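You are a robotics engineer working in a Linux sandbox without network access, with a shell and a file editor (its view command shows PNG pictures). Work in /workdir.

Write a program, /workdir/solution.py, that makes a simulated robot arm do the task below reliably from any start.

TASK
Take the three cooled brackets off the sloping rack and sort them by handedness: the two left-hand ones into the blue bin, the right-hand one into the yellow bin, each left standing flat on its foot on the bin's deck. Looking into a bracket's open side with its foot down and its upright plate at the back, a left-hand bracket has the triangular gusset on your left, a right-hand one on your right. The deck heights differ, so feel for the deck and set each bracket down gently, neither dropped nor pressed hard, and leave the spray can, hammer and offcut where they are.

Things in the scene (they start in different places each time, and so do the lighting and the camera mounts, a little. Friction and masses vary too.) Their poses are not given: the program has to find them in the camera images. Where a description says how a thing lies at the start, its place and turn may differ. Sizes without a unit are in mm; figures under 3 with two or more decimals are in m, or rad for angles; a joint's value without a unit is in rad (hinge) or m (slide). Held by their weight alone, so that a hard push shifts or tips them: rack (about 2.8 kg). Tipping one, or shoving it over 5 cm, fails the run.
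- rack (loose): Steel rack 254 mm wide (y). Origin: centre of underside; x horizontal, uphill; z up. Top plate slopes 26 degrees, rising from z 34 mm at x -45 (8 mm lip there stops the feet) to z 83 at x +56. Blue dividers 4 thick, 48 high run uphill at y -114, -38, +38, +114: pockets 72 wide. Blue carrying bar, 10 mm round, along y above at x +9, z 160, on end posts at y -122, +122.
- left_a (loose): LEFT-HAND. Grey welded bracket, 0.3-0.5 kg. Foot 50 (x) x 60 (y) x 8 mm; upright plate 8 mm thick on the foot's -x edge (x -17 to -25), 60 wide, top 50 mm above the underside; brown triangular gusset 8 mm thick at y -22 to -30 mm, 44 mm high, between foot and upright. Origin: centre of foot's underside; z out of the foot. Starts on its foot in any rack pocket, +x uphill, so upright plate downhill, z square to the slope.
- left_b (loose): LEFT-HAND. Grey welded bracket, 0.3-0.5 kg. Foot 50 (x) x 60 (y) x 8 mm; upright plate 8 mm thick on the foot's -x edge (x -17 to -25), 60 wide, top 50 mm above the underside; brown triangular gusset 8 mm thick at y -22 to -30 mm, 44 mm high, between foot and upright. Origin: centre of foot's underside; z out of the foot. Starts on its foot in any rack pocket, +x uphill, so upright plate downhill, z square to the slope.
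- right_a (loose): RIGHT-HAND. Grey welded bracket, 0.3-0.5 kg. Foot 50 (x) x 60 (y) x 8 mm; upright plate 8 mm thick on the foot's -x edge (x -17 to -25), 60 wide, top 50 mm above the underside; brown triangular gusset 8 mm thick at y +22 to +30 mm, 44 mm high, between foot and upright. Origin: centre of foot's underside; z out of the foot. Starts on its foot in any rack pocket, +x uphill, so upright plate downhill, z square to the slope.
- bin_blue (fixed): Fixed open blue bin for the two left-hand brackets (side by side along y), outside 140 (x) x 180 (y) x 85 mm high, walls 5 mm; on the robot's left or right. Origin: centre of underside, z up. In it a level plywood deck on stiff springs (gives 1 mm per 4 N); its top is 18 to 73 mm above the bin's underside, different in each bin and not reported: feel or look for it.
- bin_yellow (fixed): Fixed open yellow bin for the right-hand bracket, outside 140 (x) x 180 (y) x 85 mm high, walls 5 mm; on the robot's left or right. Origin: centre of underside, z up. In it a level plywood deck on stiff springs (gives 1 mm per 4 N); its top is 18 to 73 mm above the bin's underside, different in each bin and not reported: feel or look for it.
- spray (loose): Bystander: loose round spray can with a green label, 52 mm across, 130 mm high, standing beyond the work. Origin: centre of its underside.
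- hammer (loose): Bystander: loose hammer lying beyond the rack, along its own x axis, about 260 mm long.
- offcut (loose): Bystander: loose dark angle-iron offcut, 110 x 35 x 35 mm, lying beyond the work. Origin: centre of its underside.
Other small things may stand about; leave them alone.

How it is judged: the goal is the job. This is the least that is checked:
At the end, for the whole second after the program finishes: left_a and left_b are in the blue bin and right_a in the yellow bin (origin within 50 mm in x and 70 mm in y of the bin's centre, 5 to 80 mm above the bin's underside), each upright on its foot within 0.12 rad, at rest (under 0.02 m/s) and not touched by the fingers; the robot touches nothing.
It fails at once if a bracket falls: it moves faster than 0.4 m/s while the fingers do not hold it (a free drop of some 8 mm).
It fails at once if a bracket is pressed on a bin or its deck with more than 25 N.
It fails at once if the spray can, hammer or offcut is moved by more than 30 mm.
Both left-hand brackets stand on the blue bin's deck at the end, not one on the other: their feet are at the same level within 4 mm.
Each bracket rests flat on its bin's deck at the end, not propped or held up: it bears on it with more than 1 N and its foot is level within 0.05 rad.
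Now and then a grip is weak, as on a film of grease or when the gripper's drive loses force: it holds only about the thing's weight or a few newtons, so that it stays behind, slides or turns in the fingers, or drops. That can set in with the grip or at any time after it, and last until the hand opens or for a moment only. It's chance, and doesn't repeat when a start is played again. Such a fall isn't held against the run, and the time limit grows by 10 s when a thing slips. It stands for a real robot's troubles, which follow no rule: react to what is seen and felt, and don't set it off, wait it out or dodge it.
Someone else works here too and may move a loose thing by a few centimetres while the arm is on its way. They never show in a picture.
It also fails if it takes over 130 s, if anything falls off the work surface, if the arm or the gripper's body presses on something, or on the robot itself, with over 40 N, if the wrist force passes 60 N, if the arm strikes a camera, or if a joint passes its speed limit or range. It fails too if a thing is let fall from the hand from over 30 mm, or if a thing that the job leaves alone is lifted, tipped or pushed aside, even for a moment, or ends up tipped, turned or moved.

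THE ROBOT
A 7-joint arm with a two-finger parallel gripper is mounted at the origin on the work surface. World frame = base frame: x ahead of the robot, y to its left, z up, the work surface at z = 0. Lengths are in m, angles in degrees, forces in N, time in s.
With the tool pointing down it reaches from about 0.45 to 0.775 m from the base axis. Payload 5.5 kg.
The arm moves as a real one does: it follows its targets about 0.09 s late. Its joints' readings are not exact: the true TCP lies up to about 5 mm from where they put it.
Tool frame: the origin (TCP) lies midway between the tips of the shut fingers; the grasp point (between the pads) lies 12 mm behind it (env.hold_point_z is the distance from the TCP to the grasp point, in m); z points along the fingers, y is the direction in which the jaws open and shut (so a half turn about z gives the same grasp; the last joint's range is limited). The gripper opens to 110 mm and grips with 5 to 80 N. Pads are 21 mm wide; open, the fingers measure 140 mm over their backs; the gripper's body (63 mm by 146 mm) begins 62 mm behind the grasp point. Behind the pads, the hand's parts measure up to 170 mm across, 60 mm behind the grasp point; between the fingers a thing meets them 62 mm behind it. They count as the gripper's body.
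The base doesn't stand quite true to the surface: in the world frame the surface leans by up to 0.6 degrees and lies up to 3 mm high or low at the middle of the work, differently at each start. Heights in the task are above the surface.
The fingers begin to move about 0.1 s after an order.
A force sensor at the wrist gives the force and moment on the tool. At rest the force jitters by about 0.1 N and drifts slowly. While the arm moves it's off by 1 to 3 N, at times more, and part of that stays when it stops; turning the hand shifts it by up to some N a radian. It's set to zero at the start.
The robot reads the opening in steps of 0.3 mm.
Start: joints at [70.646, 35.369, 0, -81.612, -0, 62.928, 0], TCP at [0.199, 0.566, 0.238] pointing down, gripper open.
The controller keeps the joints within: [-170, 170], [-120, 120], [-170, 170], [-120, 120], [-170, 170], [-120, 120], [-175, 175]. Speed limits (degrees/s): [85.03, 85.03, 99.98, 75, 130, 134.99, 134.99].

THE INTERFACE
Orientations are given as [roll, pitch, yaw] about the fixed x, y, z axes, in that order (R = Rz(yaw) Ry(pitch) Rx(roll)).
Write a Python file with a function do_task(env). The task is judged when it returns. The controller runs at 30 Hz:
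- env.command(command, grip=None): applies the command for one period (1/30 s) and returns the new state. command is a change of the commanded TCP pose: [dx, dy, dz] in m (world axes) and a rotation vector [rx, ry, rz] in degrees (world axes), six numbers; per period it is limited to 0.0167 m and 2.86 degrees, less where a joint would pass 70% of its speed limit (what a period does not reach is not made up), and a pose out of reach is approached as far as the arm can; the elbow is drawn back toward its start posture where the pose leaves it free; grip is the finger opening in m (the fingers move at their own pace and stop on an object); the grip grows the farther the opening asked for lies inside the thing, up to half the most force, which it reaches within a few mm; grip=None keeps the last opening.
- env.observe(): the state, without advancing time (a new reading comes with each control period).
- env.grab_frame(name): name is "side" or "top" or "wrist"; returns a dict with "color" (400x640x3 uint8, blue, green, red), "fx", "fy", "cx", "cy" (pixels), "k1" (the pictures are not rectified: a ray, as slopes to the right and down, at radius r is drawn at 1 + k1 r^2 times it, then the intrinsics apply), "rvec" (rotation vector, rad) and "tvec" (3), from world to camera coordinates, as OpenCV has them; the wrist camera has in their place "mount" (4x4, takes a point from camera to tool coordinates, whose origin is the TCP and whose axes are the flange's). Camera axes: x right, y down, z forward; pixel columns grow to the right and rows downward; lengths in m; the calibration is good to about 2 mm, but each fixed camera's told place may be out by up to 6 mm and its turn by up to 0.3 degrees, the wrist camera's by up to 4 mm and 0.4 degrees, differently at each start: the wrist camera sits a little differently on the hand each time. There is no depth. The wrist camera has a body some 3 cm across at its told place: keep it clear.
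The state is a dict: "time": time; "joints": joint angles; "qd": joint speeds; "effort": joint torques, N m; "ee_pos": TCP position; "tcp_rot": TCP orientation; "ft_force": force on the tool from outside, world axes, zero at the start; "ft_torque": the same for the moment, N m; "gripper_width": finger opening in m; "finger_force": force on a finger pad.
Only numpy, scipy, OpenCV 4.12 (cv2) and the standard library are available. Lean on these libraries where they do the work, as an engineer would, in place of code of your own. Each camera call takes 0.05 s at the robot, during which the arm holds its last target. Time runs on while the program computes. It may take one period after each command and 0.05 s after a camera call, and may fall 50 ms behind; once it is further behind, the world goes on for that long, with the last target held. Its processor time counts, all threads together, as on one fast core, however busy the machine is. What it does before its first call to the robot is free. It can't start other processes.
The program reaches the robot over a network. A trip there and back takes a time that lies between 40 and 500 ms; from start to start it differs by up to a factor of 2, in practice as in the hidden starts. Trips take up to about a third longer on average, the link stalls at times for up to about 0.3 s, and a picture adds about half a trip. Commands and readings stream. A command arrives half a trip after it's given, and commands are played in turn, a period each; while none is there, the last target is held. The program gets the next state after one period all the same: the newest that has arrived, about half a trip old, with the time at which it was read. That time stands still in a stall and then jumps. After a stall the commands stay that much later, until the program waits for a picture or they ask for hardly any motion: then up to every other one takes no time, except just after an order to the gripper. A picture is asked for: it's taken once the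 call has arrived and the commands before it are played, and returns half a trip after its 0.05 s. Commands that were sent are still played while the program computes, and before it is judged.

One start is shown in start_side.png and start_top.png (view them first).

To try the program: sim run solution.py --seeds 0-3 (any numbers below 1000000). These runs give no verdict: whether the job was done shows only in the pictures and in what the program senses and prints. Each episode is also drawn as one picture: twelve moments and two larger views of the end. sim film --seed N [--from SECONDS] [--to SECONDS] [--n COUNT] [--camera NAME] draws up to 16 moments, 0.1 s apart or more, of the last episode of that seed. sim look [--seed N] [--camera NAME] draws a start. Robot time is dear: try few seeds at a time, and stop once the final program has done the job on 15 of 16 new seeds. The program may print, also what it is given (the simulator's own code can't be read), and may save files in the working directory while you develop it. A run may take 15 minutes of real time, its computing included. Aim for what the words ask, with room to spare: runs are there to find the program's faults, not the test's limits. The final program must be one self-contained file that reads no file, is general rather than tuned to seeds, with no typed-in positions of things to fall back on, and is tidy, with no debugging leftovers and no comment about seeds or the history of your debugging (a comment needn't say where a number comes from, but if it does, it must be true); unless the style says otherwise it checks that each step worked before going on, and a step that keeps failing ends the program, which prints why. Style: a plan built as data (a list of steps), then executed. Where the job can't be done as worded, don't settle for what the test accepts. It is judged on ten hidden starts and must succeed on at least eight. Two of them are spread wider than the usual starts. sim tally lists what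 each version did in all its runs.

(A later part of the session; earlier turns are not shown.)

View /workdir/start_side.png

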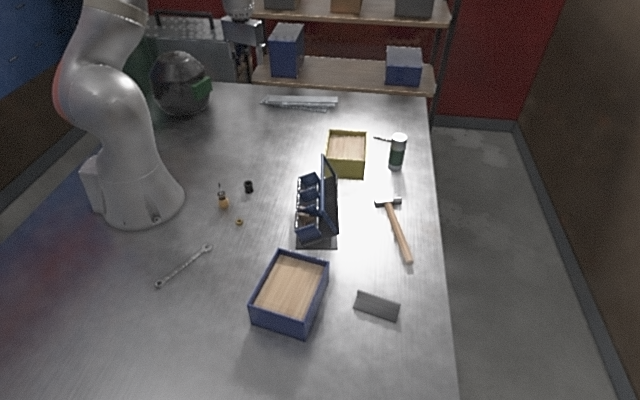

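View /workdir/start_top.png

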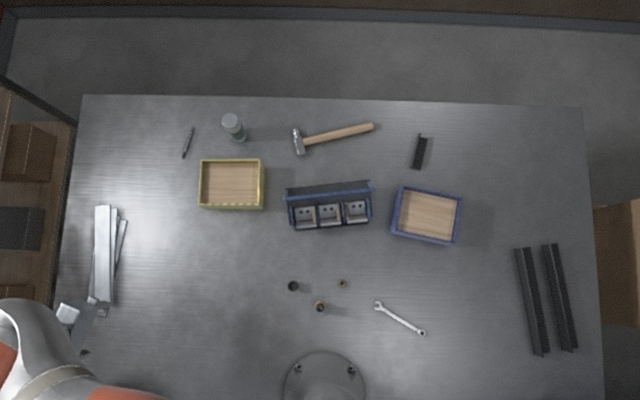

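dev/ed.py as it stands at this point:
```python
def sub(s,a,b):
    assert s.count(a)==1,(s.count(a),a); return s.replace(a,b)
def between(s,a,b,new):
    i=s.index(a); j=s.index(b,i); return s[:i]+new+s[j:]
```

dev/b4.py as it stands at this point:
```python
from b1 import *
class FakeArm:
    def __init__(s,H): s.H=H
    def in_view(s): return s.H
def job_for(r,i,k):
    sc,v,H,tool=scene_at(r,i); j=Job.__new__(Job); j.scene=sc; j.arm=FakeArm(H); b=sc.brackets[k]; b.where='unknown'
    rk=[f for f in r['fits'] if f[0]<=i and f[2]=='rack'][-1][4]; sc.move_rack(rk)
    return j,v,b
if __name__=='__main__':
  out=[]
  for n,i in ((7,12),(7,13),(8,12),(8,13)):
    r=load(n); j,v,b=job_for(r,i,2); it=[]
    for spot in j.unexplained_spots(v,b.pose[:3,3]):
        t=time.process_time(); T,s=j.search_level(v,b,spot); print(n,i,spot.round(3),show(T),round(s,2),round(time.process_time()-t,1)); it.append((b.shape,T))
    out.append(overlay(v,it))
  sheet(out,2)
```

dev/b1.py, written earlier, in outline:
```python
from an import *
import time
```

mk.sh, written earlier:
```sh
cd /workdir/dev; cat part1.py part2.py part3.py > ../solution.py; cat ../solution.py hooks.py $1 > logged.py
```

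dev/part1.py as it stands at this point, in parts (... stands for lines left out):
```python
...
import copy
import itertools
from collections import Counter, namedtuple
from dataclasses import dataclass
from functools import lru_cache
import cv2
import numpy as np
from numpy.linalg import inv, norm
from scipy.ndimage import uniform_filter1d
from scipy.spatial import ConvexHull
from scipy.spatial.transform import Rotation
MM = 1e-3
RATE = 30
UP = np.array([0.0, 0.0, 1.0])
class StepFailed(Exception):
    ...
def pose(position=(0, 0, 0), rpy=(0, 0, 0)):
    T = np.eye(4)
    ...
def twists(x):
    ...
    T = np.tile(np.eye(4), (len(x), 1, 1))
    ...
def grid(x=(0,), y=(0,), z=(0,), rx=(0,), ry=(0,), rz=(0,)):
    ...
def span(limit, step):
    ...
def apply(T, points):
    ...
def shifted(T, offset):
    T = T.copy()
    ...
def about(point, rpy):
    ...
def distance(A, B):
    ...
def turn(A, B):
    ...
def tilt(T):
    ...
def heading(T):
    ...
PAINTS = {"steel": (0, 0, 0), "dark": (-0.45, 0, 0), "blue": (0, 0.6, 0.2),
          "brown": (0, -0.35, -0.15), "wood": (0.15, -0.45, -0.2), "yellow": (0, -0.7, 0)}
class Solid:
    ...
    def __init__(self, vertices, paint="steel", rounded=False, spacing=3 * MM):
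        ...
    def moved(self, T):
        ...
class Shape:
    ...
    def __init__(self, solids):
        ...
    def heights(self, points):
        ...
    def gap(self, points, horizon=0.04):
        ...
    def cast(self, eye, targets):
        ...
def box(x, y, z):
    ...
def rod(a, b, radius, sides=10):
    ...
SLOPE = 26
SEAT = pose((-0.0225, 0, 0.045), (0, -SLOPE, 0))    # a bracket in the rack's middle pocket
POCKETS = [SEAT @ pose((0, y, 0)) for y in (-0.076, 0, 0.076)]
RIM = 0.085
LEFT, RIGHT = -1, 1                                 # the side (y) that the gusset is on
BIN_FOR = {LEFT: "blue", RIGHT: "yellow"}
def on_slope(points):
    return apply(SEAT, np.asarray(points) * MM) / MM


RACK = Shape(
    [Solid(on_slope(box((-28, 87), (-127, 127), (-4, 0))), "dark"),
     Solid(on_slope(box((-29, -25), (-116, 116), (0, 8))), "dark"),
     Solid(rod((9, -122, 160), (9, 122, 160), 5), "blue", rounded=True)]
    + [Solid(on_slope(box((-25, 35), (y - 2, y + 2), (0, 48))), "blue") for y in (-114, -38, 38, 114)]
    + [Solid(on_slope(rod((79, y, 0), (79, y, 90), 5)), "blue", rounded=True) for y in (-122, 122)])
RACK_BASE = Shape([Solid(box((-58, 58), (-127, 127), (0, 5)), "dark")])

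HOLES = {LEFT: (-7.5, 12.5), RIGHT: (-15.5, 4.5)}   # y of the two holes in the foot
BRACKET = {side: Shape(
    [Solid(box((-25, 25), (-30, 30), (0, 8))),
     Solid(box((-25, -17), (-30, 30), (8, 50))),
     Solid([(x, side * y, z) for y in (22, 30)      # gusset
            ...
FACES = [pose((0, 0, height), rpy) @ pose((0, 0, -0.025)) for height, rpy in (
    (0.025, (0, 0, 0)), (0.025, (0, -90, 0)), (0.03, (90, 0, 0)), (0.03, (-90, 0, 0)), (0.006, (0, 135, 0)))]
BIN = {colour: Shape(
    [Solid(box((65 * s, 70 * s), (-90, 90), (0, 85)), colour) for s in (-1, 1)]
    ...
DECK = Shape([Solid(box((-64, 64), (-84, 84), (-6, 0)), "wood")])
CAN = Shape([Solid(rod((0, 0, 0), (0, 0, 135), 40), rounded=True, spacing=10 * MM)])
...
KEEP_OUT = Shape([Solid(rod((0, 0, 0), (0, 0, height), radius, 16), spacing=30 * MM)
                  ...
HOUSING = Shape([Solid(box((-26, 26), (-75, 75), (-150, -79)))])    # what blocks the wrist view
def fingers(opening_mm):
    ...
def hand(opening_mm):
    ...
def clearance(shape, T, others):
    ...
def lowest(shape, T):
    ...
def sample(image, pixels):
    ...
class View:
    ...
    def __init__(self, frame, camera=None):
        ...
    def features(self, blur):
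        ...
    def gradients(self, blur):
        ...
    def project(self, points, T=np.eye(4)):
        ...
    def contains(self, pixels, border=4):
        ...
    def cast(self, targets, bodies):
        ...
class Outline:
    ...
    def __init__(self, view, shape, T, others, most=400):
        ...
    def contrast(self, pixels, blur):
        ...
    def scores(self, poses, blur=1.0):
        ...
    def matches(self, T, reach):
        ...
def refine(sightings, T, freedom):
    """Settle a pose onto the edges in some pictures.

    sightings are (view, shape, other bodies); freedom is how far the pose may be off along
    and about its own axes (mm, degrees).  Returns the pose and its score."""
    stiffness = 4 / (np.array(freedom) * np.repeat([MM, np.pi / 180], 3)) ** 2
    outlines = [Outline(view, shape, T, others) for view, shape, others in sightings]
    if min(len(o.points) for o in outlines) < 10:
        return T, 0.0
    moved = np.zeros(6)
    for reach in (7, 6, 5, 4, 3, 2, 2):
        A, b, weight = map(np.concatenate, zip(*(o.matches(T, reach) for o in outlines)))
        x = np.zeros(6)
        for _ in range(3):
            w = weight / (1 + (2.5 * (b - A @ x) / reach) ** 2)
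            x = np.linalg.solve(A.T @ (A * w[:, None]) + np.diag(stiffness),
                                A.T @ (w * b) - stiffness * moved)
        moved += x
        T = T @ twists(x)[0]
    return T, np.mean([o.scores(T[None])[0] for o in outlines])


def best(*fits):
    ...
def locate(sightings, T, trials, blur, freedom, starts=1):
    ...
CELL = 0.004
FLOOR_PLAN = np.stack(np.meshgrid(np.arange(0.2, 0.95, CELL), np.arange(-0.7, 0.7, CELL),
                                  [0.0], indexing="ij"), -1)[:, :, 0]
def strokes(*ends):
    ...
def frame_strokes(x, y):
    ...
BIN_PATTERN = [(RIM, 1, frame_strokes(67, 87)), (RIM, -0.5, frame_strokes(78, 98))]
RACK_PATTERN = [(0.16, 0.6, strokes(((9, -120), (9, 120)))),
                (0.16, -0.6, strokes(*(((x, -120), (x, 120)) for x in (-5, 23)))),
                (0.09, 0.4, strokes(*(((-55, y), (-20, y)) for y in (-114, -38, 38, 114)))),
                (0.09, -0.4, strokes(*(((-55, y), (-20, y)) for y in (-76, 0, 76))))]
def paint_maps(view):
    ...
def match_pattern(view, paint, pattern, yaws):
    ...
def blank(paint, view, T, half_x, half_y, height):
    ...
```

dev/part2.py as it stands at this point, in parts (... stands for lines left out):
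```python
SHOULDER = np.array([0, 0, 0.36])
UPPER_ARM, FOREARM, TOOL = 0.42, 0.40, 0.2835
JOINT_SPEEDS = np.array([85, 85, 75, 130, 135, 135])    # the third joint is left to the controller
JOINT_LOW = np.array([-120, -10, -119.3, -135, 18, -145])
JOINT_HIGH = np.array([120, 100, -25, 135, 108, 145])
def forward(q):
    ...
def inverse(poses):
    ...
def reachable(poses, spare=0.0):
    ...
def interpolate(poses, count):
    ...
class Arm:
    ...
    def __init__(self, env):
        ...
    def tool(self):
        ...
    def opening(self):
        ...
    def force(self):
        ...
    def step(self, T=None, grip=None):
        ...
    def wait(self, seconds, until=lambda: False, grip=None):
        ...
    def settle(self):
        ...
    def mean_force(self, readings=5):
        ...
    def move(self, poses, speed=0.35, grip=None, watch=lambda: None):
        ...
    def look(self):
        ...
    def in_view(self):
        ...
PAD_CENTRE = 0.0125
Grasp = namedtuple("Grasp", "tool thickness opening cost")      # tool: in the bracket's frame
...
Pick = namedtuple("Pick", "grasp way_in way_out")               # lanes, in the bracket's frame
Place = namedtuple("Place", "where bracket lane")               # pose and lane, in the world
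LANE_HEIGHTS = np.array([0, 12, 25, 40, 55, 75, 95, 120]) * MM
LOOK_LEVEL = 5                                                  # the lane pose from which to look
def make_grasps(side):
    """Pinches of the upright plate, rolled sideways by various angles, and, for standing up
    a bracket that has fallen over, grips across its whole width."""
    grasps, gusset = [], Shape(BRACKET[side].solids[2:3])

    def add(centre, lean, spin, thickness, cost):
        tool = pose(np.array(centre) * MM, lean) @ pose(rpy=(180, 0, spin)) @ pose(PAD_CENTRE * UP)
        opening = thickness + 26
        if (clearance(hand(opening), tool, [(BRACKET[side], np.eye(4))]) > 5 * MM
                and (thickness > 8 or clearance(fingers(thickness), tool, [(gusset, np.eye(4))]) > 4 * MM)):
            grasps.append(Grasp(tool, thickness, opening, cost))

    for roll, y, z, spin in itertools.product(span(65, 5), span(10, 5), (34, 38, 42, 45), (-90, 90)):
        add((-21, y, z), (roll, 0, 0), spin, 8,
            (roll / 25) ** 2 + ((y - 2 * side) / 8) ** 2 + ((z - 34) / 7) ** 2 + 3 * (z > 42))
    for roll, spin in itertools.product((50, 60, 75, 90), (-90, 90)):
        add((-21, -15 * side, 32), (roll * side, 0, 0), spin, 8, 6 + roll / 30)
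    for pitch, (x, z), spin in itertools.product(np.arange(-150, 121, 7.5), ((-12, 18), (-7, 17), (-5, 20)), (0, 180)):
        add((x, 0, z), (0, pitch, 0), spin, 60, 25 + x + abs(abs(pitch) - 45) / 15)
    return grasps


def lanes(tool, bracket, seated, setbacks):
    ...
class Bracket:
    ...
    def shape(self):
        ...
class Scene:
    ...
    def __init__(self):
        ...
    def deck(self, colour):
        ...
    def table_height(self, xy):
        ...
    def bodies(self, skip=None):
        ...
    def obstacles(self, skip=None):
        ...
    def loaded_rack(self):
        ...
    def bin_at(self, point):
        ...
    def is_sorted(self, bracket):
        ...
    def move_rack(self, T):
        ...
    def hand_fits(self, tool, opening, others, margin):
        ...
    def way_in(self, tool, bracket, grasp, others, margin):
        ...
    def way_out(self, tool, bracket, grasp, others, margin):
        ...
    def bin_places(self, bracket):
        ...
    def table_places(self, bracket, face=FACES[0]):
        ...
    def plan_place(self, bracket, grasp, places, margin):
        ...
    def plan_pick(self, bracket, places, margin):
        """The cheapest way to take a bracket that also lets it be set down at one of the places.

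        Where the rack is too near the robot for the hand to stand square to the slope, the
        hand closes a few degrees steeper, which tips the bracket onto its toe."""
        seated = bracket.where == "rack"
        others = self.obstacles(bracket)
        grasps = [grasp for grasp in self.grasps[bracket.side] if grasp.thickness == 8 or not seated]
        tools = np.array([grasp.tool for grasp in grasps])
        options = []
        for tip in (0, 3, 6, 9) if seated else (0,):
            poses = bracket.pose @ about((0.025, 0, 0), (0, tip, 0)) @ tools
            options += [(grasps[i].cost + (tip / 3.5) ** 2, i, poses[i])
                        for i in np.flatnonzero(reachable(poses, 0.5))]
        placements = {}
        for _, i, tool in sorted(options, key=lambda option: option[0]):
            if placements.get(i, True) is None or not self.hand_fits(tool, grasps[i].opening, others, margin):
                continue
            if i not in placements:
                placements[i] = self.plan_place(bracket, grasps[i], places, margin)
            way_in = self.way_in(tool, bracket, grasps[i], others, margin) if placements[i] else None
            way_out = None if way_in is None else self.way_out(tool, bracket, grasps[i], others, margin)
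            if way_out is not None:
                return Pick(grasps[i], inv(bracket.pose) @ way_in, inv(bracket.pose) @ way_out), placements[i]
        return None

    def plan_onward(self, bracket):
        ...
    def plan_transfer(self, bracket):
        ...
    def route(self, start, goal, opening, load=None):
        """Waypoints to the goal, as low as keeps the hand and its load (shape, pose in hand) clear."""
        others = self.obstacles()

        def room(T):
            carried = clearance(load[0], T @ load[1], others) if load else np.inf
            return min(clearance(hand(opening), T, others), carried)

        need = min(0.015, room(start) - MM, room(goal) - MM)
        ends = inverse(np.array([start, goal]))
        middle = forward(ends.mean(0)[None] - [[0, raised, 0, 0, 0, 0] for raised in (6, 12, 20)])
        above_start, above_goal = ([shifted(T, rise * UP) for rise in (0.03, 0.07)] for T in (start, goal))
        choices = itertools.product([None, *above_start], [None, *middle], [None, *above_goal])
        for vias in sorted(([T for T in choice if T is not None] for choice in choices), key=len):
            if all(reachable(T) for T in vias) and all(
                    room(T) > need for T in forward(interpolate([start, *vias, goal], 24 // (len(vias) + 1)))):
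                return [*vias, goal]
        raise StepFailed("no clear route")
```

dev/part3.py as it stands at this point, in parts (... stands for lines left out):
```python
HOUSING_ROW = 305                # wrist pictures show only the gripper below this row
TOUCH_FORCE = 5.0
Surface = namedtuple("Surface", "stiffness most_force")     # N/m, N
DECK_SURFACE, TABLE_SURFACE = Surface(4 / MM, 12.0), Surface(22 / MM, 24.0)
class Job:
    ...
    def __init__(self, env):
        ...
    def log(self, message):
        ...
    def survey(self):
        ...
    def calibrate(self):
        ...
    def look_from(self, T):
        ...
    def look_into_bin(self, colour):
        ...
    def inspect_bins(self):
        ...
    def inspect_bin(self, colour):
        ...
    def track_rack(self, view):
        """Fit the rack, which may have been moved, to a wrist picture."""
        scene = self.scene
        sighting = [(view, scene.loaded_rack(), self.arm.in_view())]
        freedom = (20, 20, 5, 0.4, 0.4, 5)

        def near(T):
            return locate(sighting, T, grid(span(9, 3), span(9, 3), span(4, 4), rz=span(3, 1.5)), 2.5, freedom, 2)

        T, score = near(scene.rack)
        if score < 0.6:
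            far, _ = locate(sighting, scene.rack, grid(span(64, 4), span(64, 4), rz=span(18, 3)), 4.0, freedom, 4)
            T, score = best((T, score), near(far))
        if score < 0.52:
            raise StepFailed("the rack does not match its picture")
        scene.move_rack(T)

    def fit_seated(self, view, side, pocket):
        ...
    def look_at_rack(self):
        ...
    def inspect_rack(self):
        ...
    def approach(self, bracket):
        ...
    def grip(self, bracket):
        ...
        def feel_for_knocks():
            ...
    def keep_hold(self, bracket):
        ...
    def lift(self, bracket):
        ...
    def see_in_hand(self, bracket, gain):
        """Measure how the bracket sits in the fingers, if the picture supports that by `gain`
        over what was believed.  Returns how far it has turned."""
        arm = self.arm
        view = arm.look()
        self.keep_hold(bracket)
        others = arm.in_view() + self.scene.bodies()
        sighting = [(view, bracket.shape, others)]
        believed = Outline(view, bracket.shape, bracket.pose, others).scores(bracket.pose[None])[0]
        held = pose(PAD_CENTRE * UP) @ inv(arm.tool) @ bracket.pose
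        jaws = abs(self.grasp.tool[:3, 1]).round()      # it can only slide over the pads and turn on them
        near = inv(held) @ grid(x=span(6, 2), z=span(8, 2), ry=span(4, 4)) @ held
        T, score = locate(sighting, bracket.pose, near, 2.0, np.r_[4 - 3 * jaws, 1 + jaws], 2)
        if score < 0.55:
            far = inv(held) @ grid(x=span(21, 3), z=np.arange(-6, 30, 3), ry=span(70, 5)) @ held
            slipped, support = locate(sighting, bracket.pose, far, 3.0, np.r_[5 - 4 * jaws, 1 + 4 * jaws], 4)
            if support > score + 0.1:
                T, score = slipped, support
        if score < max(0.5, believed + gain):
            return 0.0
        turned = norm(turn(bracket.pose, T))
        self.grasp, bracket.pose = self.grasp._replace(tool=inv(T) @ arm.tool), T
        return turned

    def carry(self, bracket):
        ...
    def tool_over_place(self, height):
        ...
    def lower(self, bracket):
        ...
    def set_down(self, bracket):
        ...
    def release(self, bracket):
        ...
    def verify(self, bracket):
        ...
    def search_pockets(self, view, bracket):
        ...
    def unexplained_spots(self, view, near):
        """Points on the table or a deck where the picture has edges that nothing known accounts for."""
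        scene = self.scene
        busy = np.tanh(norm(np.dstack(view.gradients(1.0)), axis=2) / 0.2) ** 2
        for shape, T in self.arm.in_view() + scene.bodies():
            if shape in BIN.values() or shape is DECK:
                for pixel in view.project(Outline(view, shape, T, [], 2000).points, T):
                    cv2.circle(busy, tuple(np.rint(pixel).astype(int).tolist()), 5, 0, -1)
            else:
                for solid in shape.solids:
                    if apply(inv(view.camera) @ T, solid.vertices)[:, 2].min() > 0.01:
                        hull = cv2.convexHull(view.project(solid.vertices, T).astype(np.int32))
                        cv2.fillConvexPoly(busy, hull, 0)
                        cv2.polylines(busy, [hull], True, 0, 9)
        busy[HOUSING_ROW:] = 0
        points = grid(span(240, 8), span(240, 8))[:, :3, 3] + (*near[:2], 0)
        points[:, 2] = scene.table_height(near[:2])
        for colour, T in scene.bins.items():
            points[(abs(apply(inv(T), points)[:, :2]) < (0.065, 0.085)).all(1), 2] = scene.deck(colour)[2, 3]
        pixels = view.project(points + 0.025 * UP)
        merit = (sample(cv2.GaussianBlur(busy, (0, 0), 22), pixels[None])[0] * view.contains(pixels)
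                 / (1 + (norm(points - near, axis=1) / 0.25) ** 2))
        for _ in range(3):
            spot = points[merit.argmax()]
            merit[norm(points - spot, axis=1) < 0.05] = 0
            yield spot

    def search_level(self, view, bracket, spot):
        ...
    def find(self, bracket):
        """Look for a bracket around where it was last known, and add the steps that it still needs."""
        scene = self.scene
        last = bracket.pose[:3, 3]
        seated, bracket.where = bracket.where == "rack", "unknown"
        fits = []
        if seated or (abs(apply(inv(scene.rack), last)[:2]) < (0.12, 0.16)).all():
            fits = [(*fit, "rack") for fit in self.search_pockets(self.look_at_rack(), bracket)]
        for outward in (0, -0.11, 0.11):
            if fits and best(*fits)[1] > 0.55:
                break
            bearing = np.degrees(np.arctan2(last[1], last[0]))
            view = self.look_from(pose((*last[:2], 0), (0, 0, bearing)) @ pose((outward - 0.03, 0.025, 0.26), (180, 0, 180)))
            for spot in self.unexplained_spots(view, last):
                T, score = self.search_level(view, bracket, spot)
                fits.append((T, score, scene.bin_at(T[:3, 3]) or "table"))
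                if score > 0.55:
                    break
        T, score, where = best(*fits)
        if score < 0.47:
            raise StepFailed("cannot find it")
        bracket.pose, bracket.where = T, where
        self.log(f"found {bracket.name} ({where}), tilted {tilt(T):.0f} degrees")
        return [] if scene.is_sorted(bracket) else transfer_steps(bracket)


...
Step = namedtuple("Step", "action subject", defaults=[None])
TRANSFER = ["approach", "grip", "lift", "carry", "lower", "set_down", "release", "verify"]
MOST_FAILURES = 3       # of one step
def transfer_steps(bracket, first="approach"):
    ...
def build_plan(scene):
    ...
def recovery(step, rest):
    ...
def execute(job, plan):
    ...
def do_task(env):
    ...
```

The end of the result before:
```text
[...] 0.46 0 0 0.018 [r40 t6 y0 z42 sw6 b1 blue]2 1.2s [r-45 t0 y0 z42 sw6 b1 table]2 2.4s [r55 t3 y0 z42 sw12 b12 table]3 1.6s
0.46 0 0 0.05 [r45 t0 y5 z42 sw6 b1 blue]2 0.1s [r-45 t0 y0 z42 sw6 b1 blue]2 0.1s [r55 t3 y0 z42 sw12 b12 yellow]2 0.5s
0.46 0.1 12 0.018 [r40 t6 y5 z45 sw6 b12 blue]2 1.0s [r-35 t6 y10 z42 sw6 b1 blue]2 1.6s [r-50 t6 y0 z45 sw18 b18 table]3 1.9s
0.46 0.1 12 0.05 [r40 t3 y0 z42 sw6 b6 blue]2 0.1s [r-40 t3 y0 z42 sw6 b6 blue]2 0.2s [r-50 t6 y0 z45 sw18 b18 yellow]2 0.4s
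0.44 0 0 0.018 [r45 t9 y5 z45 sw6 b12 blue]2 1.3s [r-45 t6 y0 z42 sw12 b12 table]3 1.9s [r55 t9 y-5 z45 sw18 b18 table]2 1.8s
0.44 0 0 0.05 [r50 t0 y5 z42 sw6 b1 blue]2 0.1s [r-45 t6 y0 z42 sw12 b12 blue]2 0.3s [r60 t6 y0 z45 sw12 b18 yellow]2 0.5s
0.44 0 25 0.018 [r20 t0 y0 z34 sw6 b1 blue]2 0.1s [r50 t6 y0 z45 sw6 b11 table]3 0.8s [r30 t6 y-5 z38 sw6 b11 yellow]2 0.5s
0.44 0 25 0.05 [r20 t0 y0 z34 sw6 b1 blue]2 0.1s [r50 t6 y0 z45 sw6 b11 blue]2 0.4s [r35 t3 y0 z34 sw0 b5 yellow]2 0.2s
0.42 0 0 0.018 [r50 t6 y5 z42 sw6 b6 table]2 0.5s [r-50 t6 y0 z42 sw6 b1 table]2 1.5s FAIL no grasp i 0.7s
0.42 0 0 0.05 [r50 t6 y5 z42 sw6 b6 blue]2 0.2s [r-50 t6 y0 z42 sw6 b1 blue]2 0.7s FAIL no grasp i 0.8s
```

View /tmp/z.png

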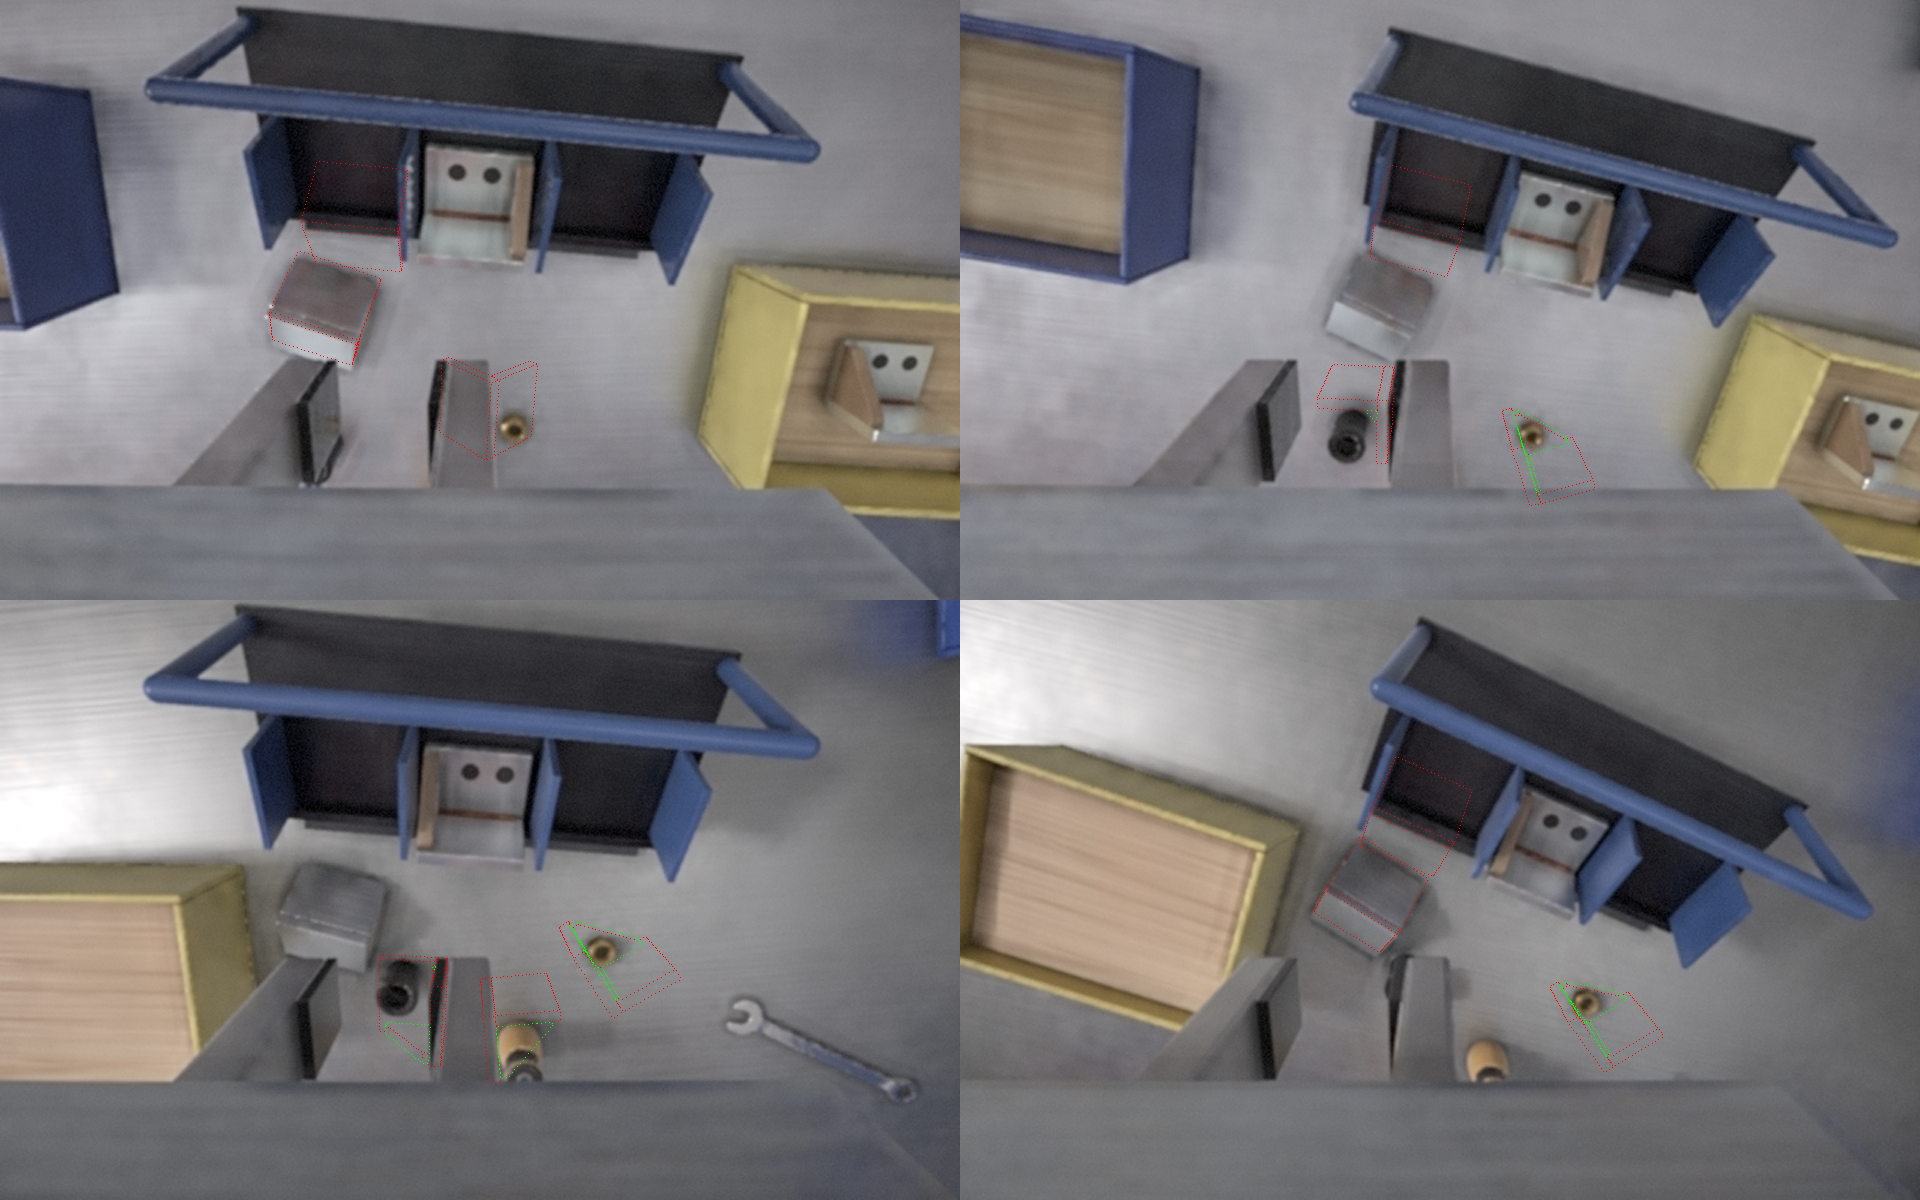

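```bash
cd /workdir/dev && python3 - <<'E'
from ed import *
s=open('part1.py').read()
s=between(s,"RACK_BASE = ","\n\n",'''RACK_BASE = Shape([Solid([(x, y, z) for y in (-127, 127)      # all that is under the top plate
                          for x, z in ((-60, 0), (60, 0), (56, 76), (-46, 26), (-60, 5))], "dark")])''')
open('part1.py','w').write(s)
s=open('part2.py').read()
s=sub(s,"about((0.025, 0, 0), (0, tip, 0))","about((-0.021, 0, 0), (0, tip, 0))")
s=sub(s,"which tips the bracket onto its toe.","and the bracket comes square in the fingers as it lifts.")
open('part2.py','w').write(s)
s=open('part3.py').read()
s=sub(s,"axis=2) / 0.2) ** 2","axis=2) / 0.1) ** 4"); s=sub(s,"for _ in range(3):\n            spot","for _ in range(4):\n            spot")
open('part3.py','w').write(s)
E
sh mk.sh; export OMP_NUM_THREADS=1 OPENBLAS_NUM_THREADS=1; python3 t5.py > /tmp/o1 & python3 b4.py >/tmp/o2 &
cat > b5.py <<'E'
from b1 import *
r=load(0); sc,v,H,tool=scene_at(r,7); rng=np.random.default_rng(int(sys.argv[1])); b=sc.brackets[0]
sc.decks={'blue':.045,'yellow':.045}
for f,face in enumerate(FACES):
  o=[]
  for k in range(8):
    if sys.argv[2]=='bin': b.pose=sc.deck('blue')@pose((rng.uniform(-.02,.02),rng.uniform(-.04,.04),0),(0,0,rng.uniform(0,360)))@face; b.where='blue'
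    else: b.pose=pose((rng.uniform(.42,.6),rng.uniform(-.26,-.2),0),(0,0,rng.uniform(0,360)))@face; b.where='table'
    t=time.process_time(); n=0
    try:
        while n<5:
            pk,pl=sc.plan_transfer(b); b.pose,b.where=pl.bracket,pl.where; n+=1
            if b.where=='blue': break
    except StepFailed: n='F'
    o.append(f'{n}({time.process_time()-t:.1f})')
  print(sys.argv[2],f,*o,flush=True)
E
python3 b5.py 0 table & python3 b5.py 0 bin; wait; cat /tmp/o2; tail -n 22 /tmp/o1
```

```text
table 0 1(0.1) 1(0.1) 1(0.0) 1(0.0) 1(0.0) 1(0.0) 1(0.0) 1(0.0)
bin 0 1(0.1) F(4.0) 1(0.7) 1(0.1) 1(0.1) 1(0.1) 2(3.1) 1(0.0)
table 1 2(0.4) 2(0.9) 3(2.5) 3(2.5) 3(4.0) 3(3.4) 3(2.7) 2(0.5)
bin 1 2(1.2) F(3.5) 3(1.7) F(1.2) F(1.4) F(0.9) 3(0.9) 3(1.6)
table 2 2(1.1) 1(0.3) 1(0.4) 2(1.4) 2(1.5) 2(1.0) 2(1.8) 1(0.0)
bin 2 1(0.3) 2(0.2) 1(0.1) 2(0.2) 2(0.2) 2(0.4) 1(0.1) F(6.7)
table 3 1(0.1) F(1.7) 1(0.1) 1(0.1) 1(0.0) F(0.3) F(1.9) F(2.0)
bin 3 F(0.5) 1(0.1) F(0.2) F(1.2) F(0.2) F(0.2) F(5.2) F(6.2)
table 4 F(1.6) F(2.7) F(2.4) F(2.1) F(2.2) F(1.8) F(1.7) F(1.8)
bin 4 F(0.7) F(2.4) F(2.5) F(1.6) F(2.6) F(2.5) F(1.8) F(2.1)
7 12 [ 0.333 -0.036 -0.001] [348.2  -4.8  22.5 179.7  45.2  85.4] 0.21 0.9
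7 12 [ 0.421  0.084 -0.001] [ 436.7   84.8   21.9 -175.8   45.5  -19.3] 0.56 1.3
7 12 [ 0.469  0.068 -0.001] [428.1  47.3  29.  -89.8  -0.  -20.6] 0.27 1.1
7 12 [ 0.485  0.228 -0.001] [491.3 195.3  21.8 177.3  44.9 -87.6] 0.46 0.9
7 13 [ 0.325  0.1   -0.001] [ 340.3   74.9   29.1   89.4    0.1 -175.9] 0.4 0.9
7 13 [ 0.333 -0.036 -0.001] [314.3 -26.6  29.   90.   -0.   24.8] 0.26 1.4
7 13 [ 0.461  0.068 -0.001] [ 447.4   72.6   22.9 -170.8   44.7   89.7] 0.31 1.4
7 13 [ 0.421  0.1   -0.001] [434.5  85.1  22.9 178.1  46.1 -24.5] 0.45 1.3
8 12 [ 0.319  0.108 -0.   ] [291.8  74.6  24.9  98.4 -90.  164.5] 0.31 0.8
8 12 [ 0.335 -0.036 -0.   ] [318.6 -25.3  29.6  90.3  -0.3  29.3] 0.2 0.8
8 12 [ 0.271  0.02  -0.   ] [ 278.2   46.4   29.7  -91.5   -0.2 -179.2] 0.41 0.8
8 12 [ 0.367  0.124 -0.   ] [343.3 155.8  23.9 178.7  45.1 158.1] 0.51 0.8
8 13 [ 0.335 -0.036 -0.   ] [308.9 -31.9  29.9  90.8  -0.1  50.4] 0.21 0.8
8 13 [ 0.359  0.148 -0.   ] [382.  141.4  22.9 179.1  46.1 -19.1] 0.53 0.8
8 13 [ 0.279  0.028 -0.   ] [257.5  24.7  30.2 -89.9   0.7 -73.5] 0.44 0.8
8 13 [ 0.407  0.132 -0.   ] [390.7 102.1  29.9  90.4   0.6 171.8] 0.22 0.9
0.5 0 0 0.018 [r35 t0 y0 z42 sw6 b1 blue]2 0.3s [r-30 t6 y0 z42 sw6 b12 blue]1 0.8s [r40 t6 y-5 z42 sw12 b12 yellow]2 2.5s
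0.5 0 0 0.05 [r35 t0 y5 z34 sw6 b1 blue]2 0.1s [r-35 t0 y0 z34 sw6 b1 blue]2 0.1s [r-45 t3 y-5 z42 sw18 b18 yellow]3 0.3s
0.5 0.05 -27 0.018 [r-30 t0 y0 z38 sw6 b1 blue]1 0.1s [r-0 t0 y0 z34 sw6 b1 blue]1 0.1s [r-15 t0 y0 z34 sw6 b1 yellow]2 0.1s
0.5 0.05 -27 0.05 [r-30 t0 y0 z34 sw6 b1 blue]1 0.1s [r-0 t0 y0 z34 sw6 b1 blue]1 0.1s [r-15 t0 y0 z34 sw6 b1 yellow]2 0.1s
0.5 -0.1 3 0.018 [r15 t0 y0 z34 sw6 b1 blue]2 0.1s [r35 t6 y0 z42 sw6 b6 blue]2 1.6s [r25 t3 y0 z34 sw6 b6 yellow]2 0.2s
0.5 -0.1 3 0.05 [r15 t0 y0 z34 sw6 b1 blue]2 0.1s [r40 t3 y5 z38 sw6 b12 blue]2 0.1s [r30 t0 y0 z34 sw0 b6 yellow]2 0.1s
0.48 0 0 0.018 [r35 t6 y0 z42 sw6 b12 blue]2 0.5s [r-35 t6 y0 z45 sw12 b12 blue]2 0.7s [r50 t3 y0 z42 sw18 b18 table]4 2.5s
0.48 0 0 0.05 [r40 t0 y5 z38 sw6 b1 blue]2 0.1s [r-40 t0 y0 z42 sw6 b1 blue]2 0.1s [r50 t3 y0 z42 sw18 b18 yellow]2 0.7s
0.48 0 20 0.018 [r15 t0 y0 z34 sw6 b1 blue]2 0.1s [r45 t0 y5 z42 sw6 b6 table]2 1.4s [r30 t0 y-5 z38 sw6 b1 yellow]2 0.2s
0.48 0 20 0.05 [r15 t0 y0 z34 sw6 b1 blue]2 0.1s [r45 t0 y5 z42 sw6 b6 blue]2 0.1s [r30 t0 y0 z34 sw6 b6 yellow]2 0.1s
0.46 0.036 -3 0.018 [r55 t0 y10 z42 sw12 b6 table]3 1.9s [r-35 t0 y0 z42 sw6 b1 blue]2 0.3s [r-45 t6 y-5 z42 sw6 b12 table]2 1.4s
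0.46 0.036 -3 0.05 [r50 t6 y0 z45 sw12 b6 blue]2 0.9s [r-35 t0 y0 z34 sw6 b1 blue]2 0.1s [r-45 t6 y-5 z42 sw6 b12 yellow]2 0.2s
0.46 0 0 0.018 [r40 t6 y0 z42 sw6 b6 blue]2 1.0s [r-35 t9 y10 z45 sw12 b12 blue]2 1.5s [r55 t3 y0 z45 sw12 b12 table]4 1.5s
0.46 0 0 0.05 [r45 t0 y5 z42 sw6 b1 blue]2 0.1s [r-45 t0 y0 z42 sw6 b1 blue]2 0.1s [r55 t3 y0 z45 sw12 b12 yellow]2 0.6s
0.46 0.1 12 0.018 [r40 t6 y5 z45 sw6 b12 blue]2 0.8s [r-35 t6 y10 z42 sw12 b1 blue]2 1.4s [r-50 t6 y-5 z42 sw18 b18 table]3 1.8s
0.46 0.1 12 0.05 [r40 t3 y5 z38 sw6 b6 blue]2 0.1s [r-40 t3 y0 z42 sw6 b6 blue]2 0.2s [r-50 t6 y-5 z42 sw18 b18 yellow]2 0.7s
0.44 0 0 0.018 [r45 t6 y5 z45 sw6 b6 blue]2 0.9s [r-50 t0 y0 z45 sw6 b1 table]2 1.8s FAIL no grasp i 1.4s
0.44 0 0 0.05 [r50 t0 y5 z42 sw6 b1 blue]2 0.1s [r-45 t6 y0 z45 sw12 b12 blue]2 0.4s FAIL no grasp i 1.1s
0.44 0 25 0.018 [r20 t0 y0 z34 sw6 b1 blue]2 0.2s FAIL no clear r 1.2s [r30 t6 y-5 z38 sw6 b11 yellow]2 0.4s
0.44 0 25 0.05 [r20 t0 y0 z34 sw6 b1 blue]2 0.1s [r45 t9 y5 z42 sw18 b24 blue]3 0.4s [r35 t3 y0 z38 sw0 b5 yellow]2 0.1s
0.42 0 0 0.018 [r50 t6 y0 z45 sw6 b6 table]2 0.5s [r-50 t6 y0 z45 sw6 b6 table]2 1.3s FAIL no grasp i 0.8s
0.42 0 0 0.05 [r50 t6 y0 z45 sw6 b6 blue]2 0.2s [r-50 t6 y0 z45 sw6 b6 blue]2 0.8s FAIL no grasp i 0.7s
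```

```bash
cd /workdir/dev && python3 - <<'E'
from ed import *
s=open('part2.py').read()
s=sub(s,"abs(abs(pitch) - 45) / 15)\n","""abs(abs(pitch) - 45) / 15)
    for roll, spin in itertools.product((75, 90, 105), (-90, 90)):
        add((0, 16 * side, 9), (-roll * side, 0, 0), spin, 50, 20 + abs(roll - 90) / 15)
""")
s=sub(s,"grips across its whole width.","grips across its whole width or length.")
s=between(s,"        need = min(0.015","        raise StepFailed(\"no clear route\")",'''        at_ends = min(room(start), room(goal)) - MM
        ends = inverse(np.array([start, goal]))
        middle = forward(ends.mean(0)[None] - [[0, raised, 0, 0, 0, 0] for raised in (6, 12, 20)])
        above_start, above_goal = ([shifted(T, rise * UP) for rise in (0.03, 0.07)] for T in (start, goal))
        choices = itertools.product([None, *above_start], [None, *middle], [None, *above_goal])
        choices = sorted(([T for T in choice if T is not None] for choice in choices), key=len)
        for margin, vias in itertools.product((0.015, 0.005), choices):
            if all(reachable(T) for T in vias) and all(
                    room(T) > min(margin, at_ends)
                    for T in forward(interpolate([start, *vias, goal], 36 // (len(vias) + 1)))):
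                return [*vias, goal]
''')
open('part2.py','w').write(s)
s=open('part3.py').read()
s=sub(s,"best(*fits)[1] > 0.55","best(*fits)[1] > 0.6"); s=sub(s,"if score > 0.55:\n                    break","if score > 0.6:\n                    break"); s=sub(s,"score < 0.47","score < 0.5")
open('part3.py','w').write(s)
E
sh mk.sh; cd ..; sim run dev/logged.py --seeds 7-8; sim run dev/logged.py --seeds 20-25
```

```text
seed 7: ran (70.14 s, 1.66 s of it while the program computed)
  peaks (forces smoothed over 0.04 s; joint_speed as a share of its limit): {'wrist_N': 9.68, 'joint_speed': 0.52}
  printed:
    rack [464.0, 36.0, 0.0, 0.0, 0.0, -4.0] bins {'blue': [588.0, -348.0, 0.0, 0.0, 0.0, 10.0], 'yellow': [344.0, 296.0, 0.0, 0.0, 0.0, -5.0]} can [[720.0, 244.0]] spots 129
       4.9 s  yellow bin: deck 68 mm high
       7.8 s  blue bin: deck 41 mm high
       9.9 s  bracket 1 is left-hand
       9.9 s  bracket 2 is right-hand
       9.9 s  bracket 3 is left-hand
       grasp roll 55 tip 3 [-21.  10.  42.] blue
      25.9 s  bracket 1 set down with 10 N, +5.0 mm from the expected height
      30.4 s  bracket 1 stands in the blue bin
       grasp roll -35 tip 0 [-21.   0.  34.] blue
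      46.8 s  bracket 3 set down with 10 N, +2.7 mm from the expected height
      51.4 s  bracket 3 stands in the blue bin
       grasp roll -45 tip 3 [-21.  -5.  42.] yellow
      64.3 s  bracket 2 set down with 11 N, +2.4 mm from the expected height
      68.6 s  bracket 2 stands in the yellow bin
      68.6 s  all three brackets are sorted
    /workdir/dev/rec/010_1985.pkl
seed 8: ran (65.33 s, 1.19 s of it while the program computed)
  peaks (forces smoothed over 0.04 s; joint_speed as a share of its limit): {'wrist_N': 12.54, 'joint_speed': 0.52}
  printed:
    rack [520.0, -24.0, 0.0, 0.0, 0.0, 0.0] bins {'blue': [508.0, 316.0, 0.0, 0.0, 0.0, -5.0], 'yellow': [368.0, -284.0, 0.0, 0.0, 0.0, -5.0]} can [[736.0, 236.0]] spots 86
       4.8 s  blue bin: deck 39 mm high
       7.5 s  yellow bin: deck 37 mm high
       9.3 s  bracket 1 is right-hand
       9.3 s  bracket 2 is left-hand
       9.3 s  bracket 3 is left-hand
       grasp roll 30 tip 0 [-21.   0.  34.] yellow
      22.7 s  bracket 1 set down with 11 N, +2.9 mm from the expected height
      27.1 s  bracket 1 stands in the yellow bin
       grasp roll -30 tip 0 [-21.   0.  34.] blue
      40.1 s  bracket 3 set down with 10 N, +2.8 mm from the expected height
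      44.7 s  bracket 3 stands in the blue bin
       grasp roll 40 tip 3 [-21.   5.  38.] blue
      59.4 s  bracket 2 set down with 11 N, +1.9 mm from the expected height
      63.8 s  bracket 2 stands in the blue bin
      63.8 s  all three brackets are sorted
    /workdir/dev/rec/009_9821.pkl
seed 7 drawn, picture: /workdir/pics/film_27_7.png
seed 8 drawn, picture: /workdir/pics/film_27_8.png
2 run
seed 20: ran (66.74 s, 1.32 s of it while the program computed)
  peaks (forces smoothed over 0.04 s; joint_speed as a share of its limit): {'wrist_N': 8.93, 'joint_speed': 0.46}
  printed:
    rack [644.0, -60.0, 0.0, 0.0, 0.0, -8.0] bins {'blue': [416.0, 308.0, 0.0, 0.0, 0.0, 10.0], 'yellow': [440.0, -424.0, 0.0, 0.0, 0.0, -5.0]} can [[776.0, 180.0]] spots 124
       5.5 s  blue bin: deck 41 mm high
       8.6 s  yellow bin: deck 31 mm high
      10.9 s  bracket 1 is left-hand
      10.9 s  bracket 2 is left-hand
      10.9 s  bracket 3 is right-hand
       grasp roll 15 tip 0 [-21.   0.  34.] blue
      24.3 s  bracket 1 set down with 10 N, +3.6 mm from the expected height
      28.7 s  bracket 1 stands in the blue bin
       grasp roll -10 tip 0 [-21.   5.  34.] yellow
      42.5 s  bracket 3 set down with 10 N, +3.0 mm from the expected height
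      47.0 s  bracket 3 stands in the yellow bin
       grasp roll -15 tip 0 [-21.   0.  34.] blue
      60.7 s  bracket 2 set down with 11 N, +2.6 mm from the expected height
      65.2 s  bracket 2 stands in the blue bin
      65.2 s  all three brackets are sorted
    /workdir/dev/rec/012_3507.pkl
seed 21: ran (11.48 s, 0.62 s of it while the program computed)
  peaks (forces smoothed over 0.04 s; joint_speed as a share of its limit): {'wrist_N': 3.04, 'joint_speed': 0.35}
  printed:
    rack [672.0, 32.0, 0.0, 0.0, 0.0, -12.0] bins {'blue': [628.0, -68.0, 0.0, 0.0, 0.0, -10.0], 'yellow': [568.0, -396.0, 0.0, 0.0, 0.0, 5.0]} can [[700.0, 244.0]] spots 146
       7.3 s  inspect_bin blue failed: the blue bin does not match its picture
       8.6 s  inspect_bin blue failed: the blue bin does not match its picture
       9.9 s  inspect_bin blue failed: the blue bin does not match its picture
       9.9 s  giving up: this step keeps failing
    /workdir/dev/rec/011_1315.pkl
seed 22: ran (71.48 s, 1.52 s of it while the program computed)
  peaks (forces smoothed over 0.04 s; joint_speed as a share of its limit): {'wrist_N': 13.61, 'joint_speed': 0.47}
  printed:
    rack [536.0, -92.0, 0.0, 0.0, 0.0, 4.0] bins {'blue': [512.0, 436.0, 0.0, 0.0, 0.0, 5.0], 'yellow': [348.0, -352.0, 0.0, 0.0, 0.0, -10.0]} can [[704.0, 280.0]] spots 116
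       6.2 s  blue bin: deck 64 mm high
       9.7 s  yellow bin: deck 44 mm high
      11.8 s  bracket 1 is right-hand
      11.8 s  bracket 2 is left-hand
      11.8 s  bracket 3 is left-hand
       grasp roll 5 tip 0 [-21.   0.  34.] yellow
      26.8 s  bracket 1 set down with 12 N, +1.2 mm from the expected height
      31.4 s  bracket 1 stands in the yellow bin
       grasp roll 30 tip 3 [-21.   0.  38.] blue
      45.4 s  bracket 3 set down with 10 N, +2.7 mm from the expected height
      49.9 s  bracket 3 stands in the blue bin
       grasp roll 20 tip 0 [-21.   0.  34.] blue
      65.5 s  bracket 2 set down with 11 N, +1.0 mm from the expected height
      69.9 s  bracket 2 stands in the blue bin
      69.9 s  all three brackets are sorted
    /workdir/dev/rec/014_279.pkl
seed 23: ran (62.68 s, 1.14 s of it while the program computed)
  peaks (forces smoothed over 0.04 s; joint_speed as a share of its limit): {'wrist_N': 8.09, 'joint_speed': 0.48}
  printed:
    rack [636.0, -24.0, 0.0, 0.0, 0.0, -28.0] bins {'blue': [480.0, -356.0, 0.0, 0.0, 0.0, -5.0], 'yellow': [600.0, 276.0, 0.0, 0.0, 0.0, -5.0]} can [[720.0, 280.0]] spots 150
       5.1 s  yellow bin: deck 30 mm high
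       8.0 s  blue bin: deck 61 mm high
      10.0 s  bracket 1 is left-hand
      10.0 s  bracket 2 is right-hand
      10.0 s  bracket 3 is left-hand
       grasp roll -5 tip 0 [-21.   0.  34.] blue
      23.7 s  bracket 1 set down with 10 N, +2.8 mm from the expected height
      28.0 s  bracket 1 stands in the blue bin
       grasp roll -0 tip 0 [-21.   0.  34.] blue
      40.3 s  bracket 3 set down with 11 N, +2.4 mm from the expected height
      44.6 s  bracket 3 stands in the blue bin
       grasp roll -5 tip 0 [-21.   0.  34.] yellow
      56.8 s  bracket 2 set down with 11 N, +3.4 mm from the expected height
      61.2 s  bracket 2 stands in the yellow bin
      61.2 s  all three brackets are sorted
    /workdir/dev/rec/013_1195.pkl
seed 24: ran (70.4 s, 1.34 s of it while the program computed)
  peaks (forces smoothed over 0.04 s; joint_speed as a share of its limit): {'wrist_N': 11.44, 'joint_speed': 0.46}
  printed:
    rack [480.0, -40.0, 0.0, 0.0, 0.0, -24.0] bins {'blue': [532.0, -348.0, 0.0, 0.0, 0.0, -10.0], 'yellow': [368.0, 372.0, 0.0, 0.0, 0.0, 0.0]} can [[696.0, 256.0]] spots 101
       5.9 s  yellow bin: deck 21 mm high
       9.1 s  blue bin: deck 56 mm high
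      11.3 s  bracket 1 is left-hand
      11.3 s  bracket 2 is left-hand
      11.3 s  bracket 3 is right-hand
       grasp roll -40 tip 6 [-21.   0.  42.] blue
      26.6 s  bracket 1 set down with 10 N, +3.3 mm from the expected height
      31.1 s  bracket 1 stands in the blue bin
       grasp roll -15 tip 0 [-21.   0.  34.] yellow
      46.1 s  bracket 3 set down with 11 N, +2.6 mm from the expected height
      51.1 s  bracket 3 stands in the yellow bin
       grasp roll -30 tip 0 [-21.   0.  34.] blue
      64.3 s  bracket 2 set down with 10 N, +3.5 mm from the expected height
      68.8 s  bracket 2 stands in the blue bin
      68.8 s  all three brackets are sorted
    /workdir/dev/rec/015_3816.pkl
seed 25: ran (76.61 s, 2.2 s of it while the program computed)
  peaks (forces smoothed over 0.04 s; joint_speed as a share of its limit): {'wrist_N': 13.91, 'joint_speed': 0.51}
  printed:
    rack [468.0, -108.0, 0.0, 0.0, 0.0, -8.0] bins {'blue': [520.0, -420.0, 0.0, 0.0, 0.0, 5.0], 'yellow': [408.0, 228.0, 0.0, 0.0, 0.0, 10.0]} can [[688.0, 264.0]] spots 130
       6.4 s  yellow bin: deck 20 mm high
       9.4 s  blue bin: deck 49 mm high
      11.6 s  bracket 1 is left-hand
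      11.6 s  bracket 2 is left-hand
      11.6 s  bracket 3 is right-hand
       grasp roll 35 tip 3 [-21.   5.  34.] blue
      26.8 s  bracket 1 set down with 11 N, +4.8 mm from the expected height
      31.4 s  bracket 1 stands in the blue bin
       grasp roll -35 tip 9 [-21.   0.  42.] yellow
      47.3 s  bracket 3 set down with 12 N, +1.9 mm from the expected height
      52.1 s  bracket 3 stands in the yellow bin
       grasp roll 45 tip 6 [-21.   5.  42.] blue
      70.2 s  bracket 2 set down with 9 N, +2.8 mm from the expected height
      75.1 s  bracket 2 stands in the blue bin
      75.1 s  all three brackets are sorted
    /workdir/dev/rec/016_3747.pkl
seed 20 drawn, picture: /workdir/pics/film_33_20.png
seed 21 drawn, picture: /workdir/pics/film_33_21.png
seed 22 drawn, picture: /workdir/pics/film_33_22.png
seed 23 drawn, picture: /workdir/pics/film_33_23.png
seed 24 drawn, picture: /workdir/pics/film_33_24.png
seed 25 drawn, picture: /workdir/pics/film_33_25.png
6 run
```

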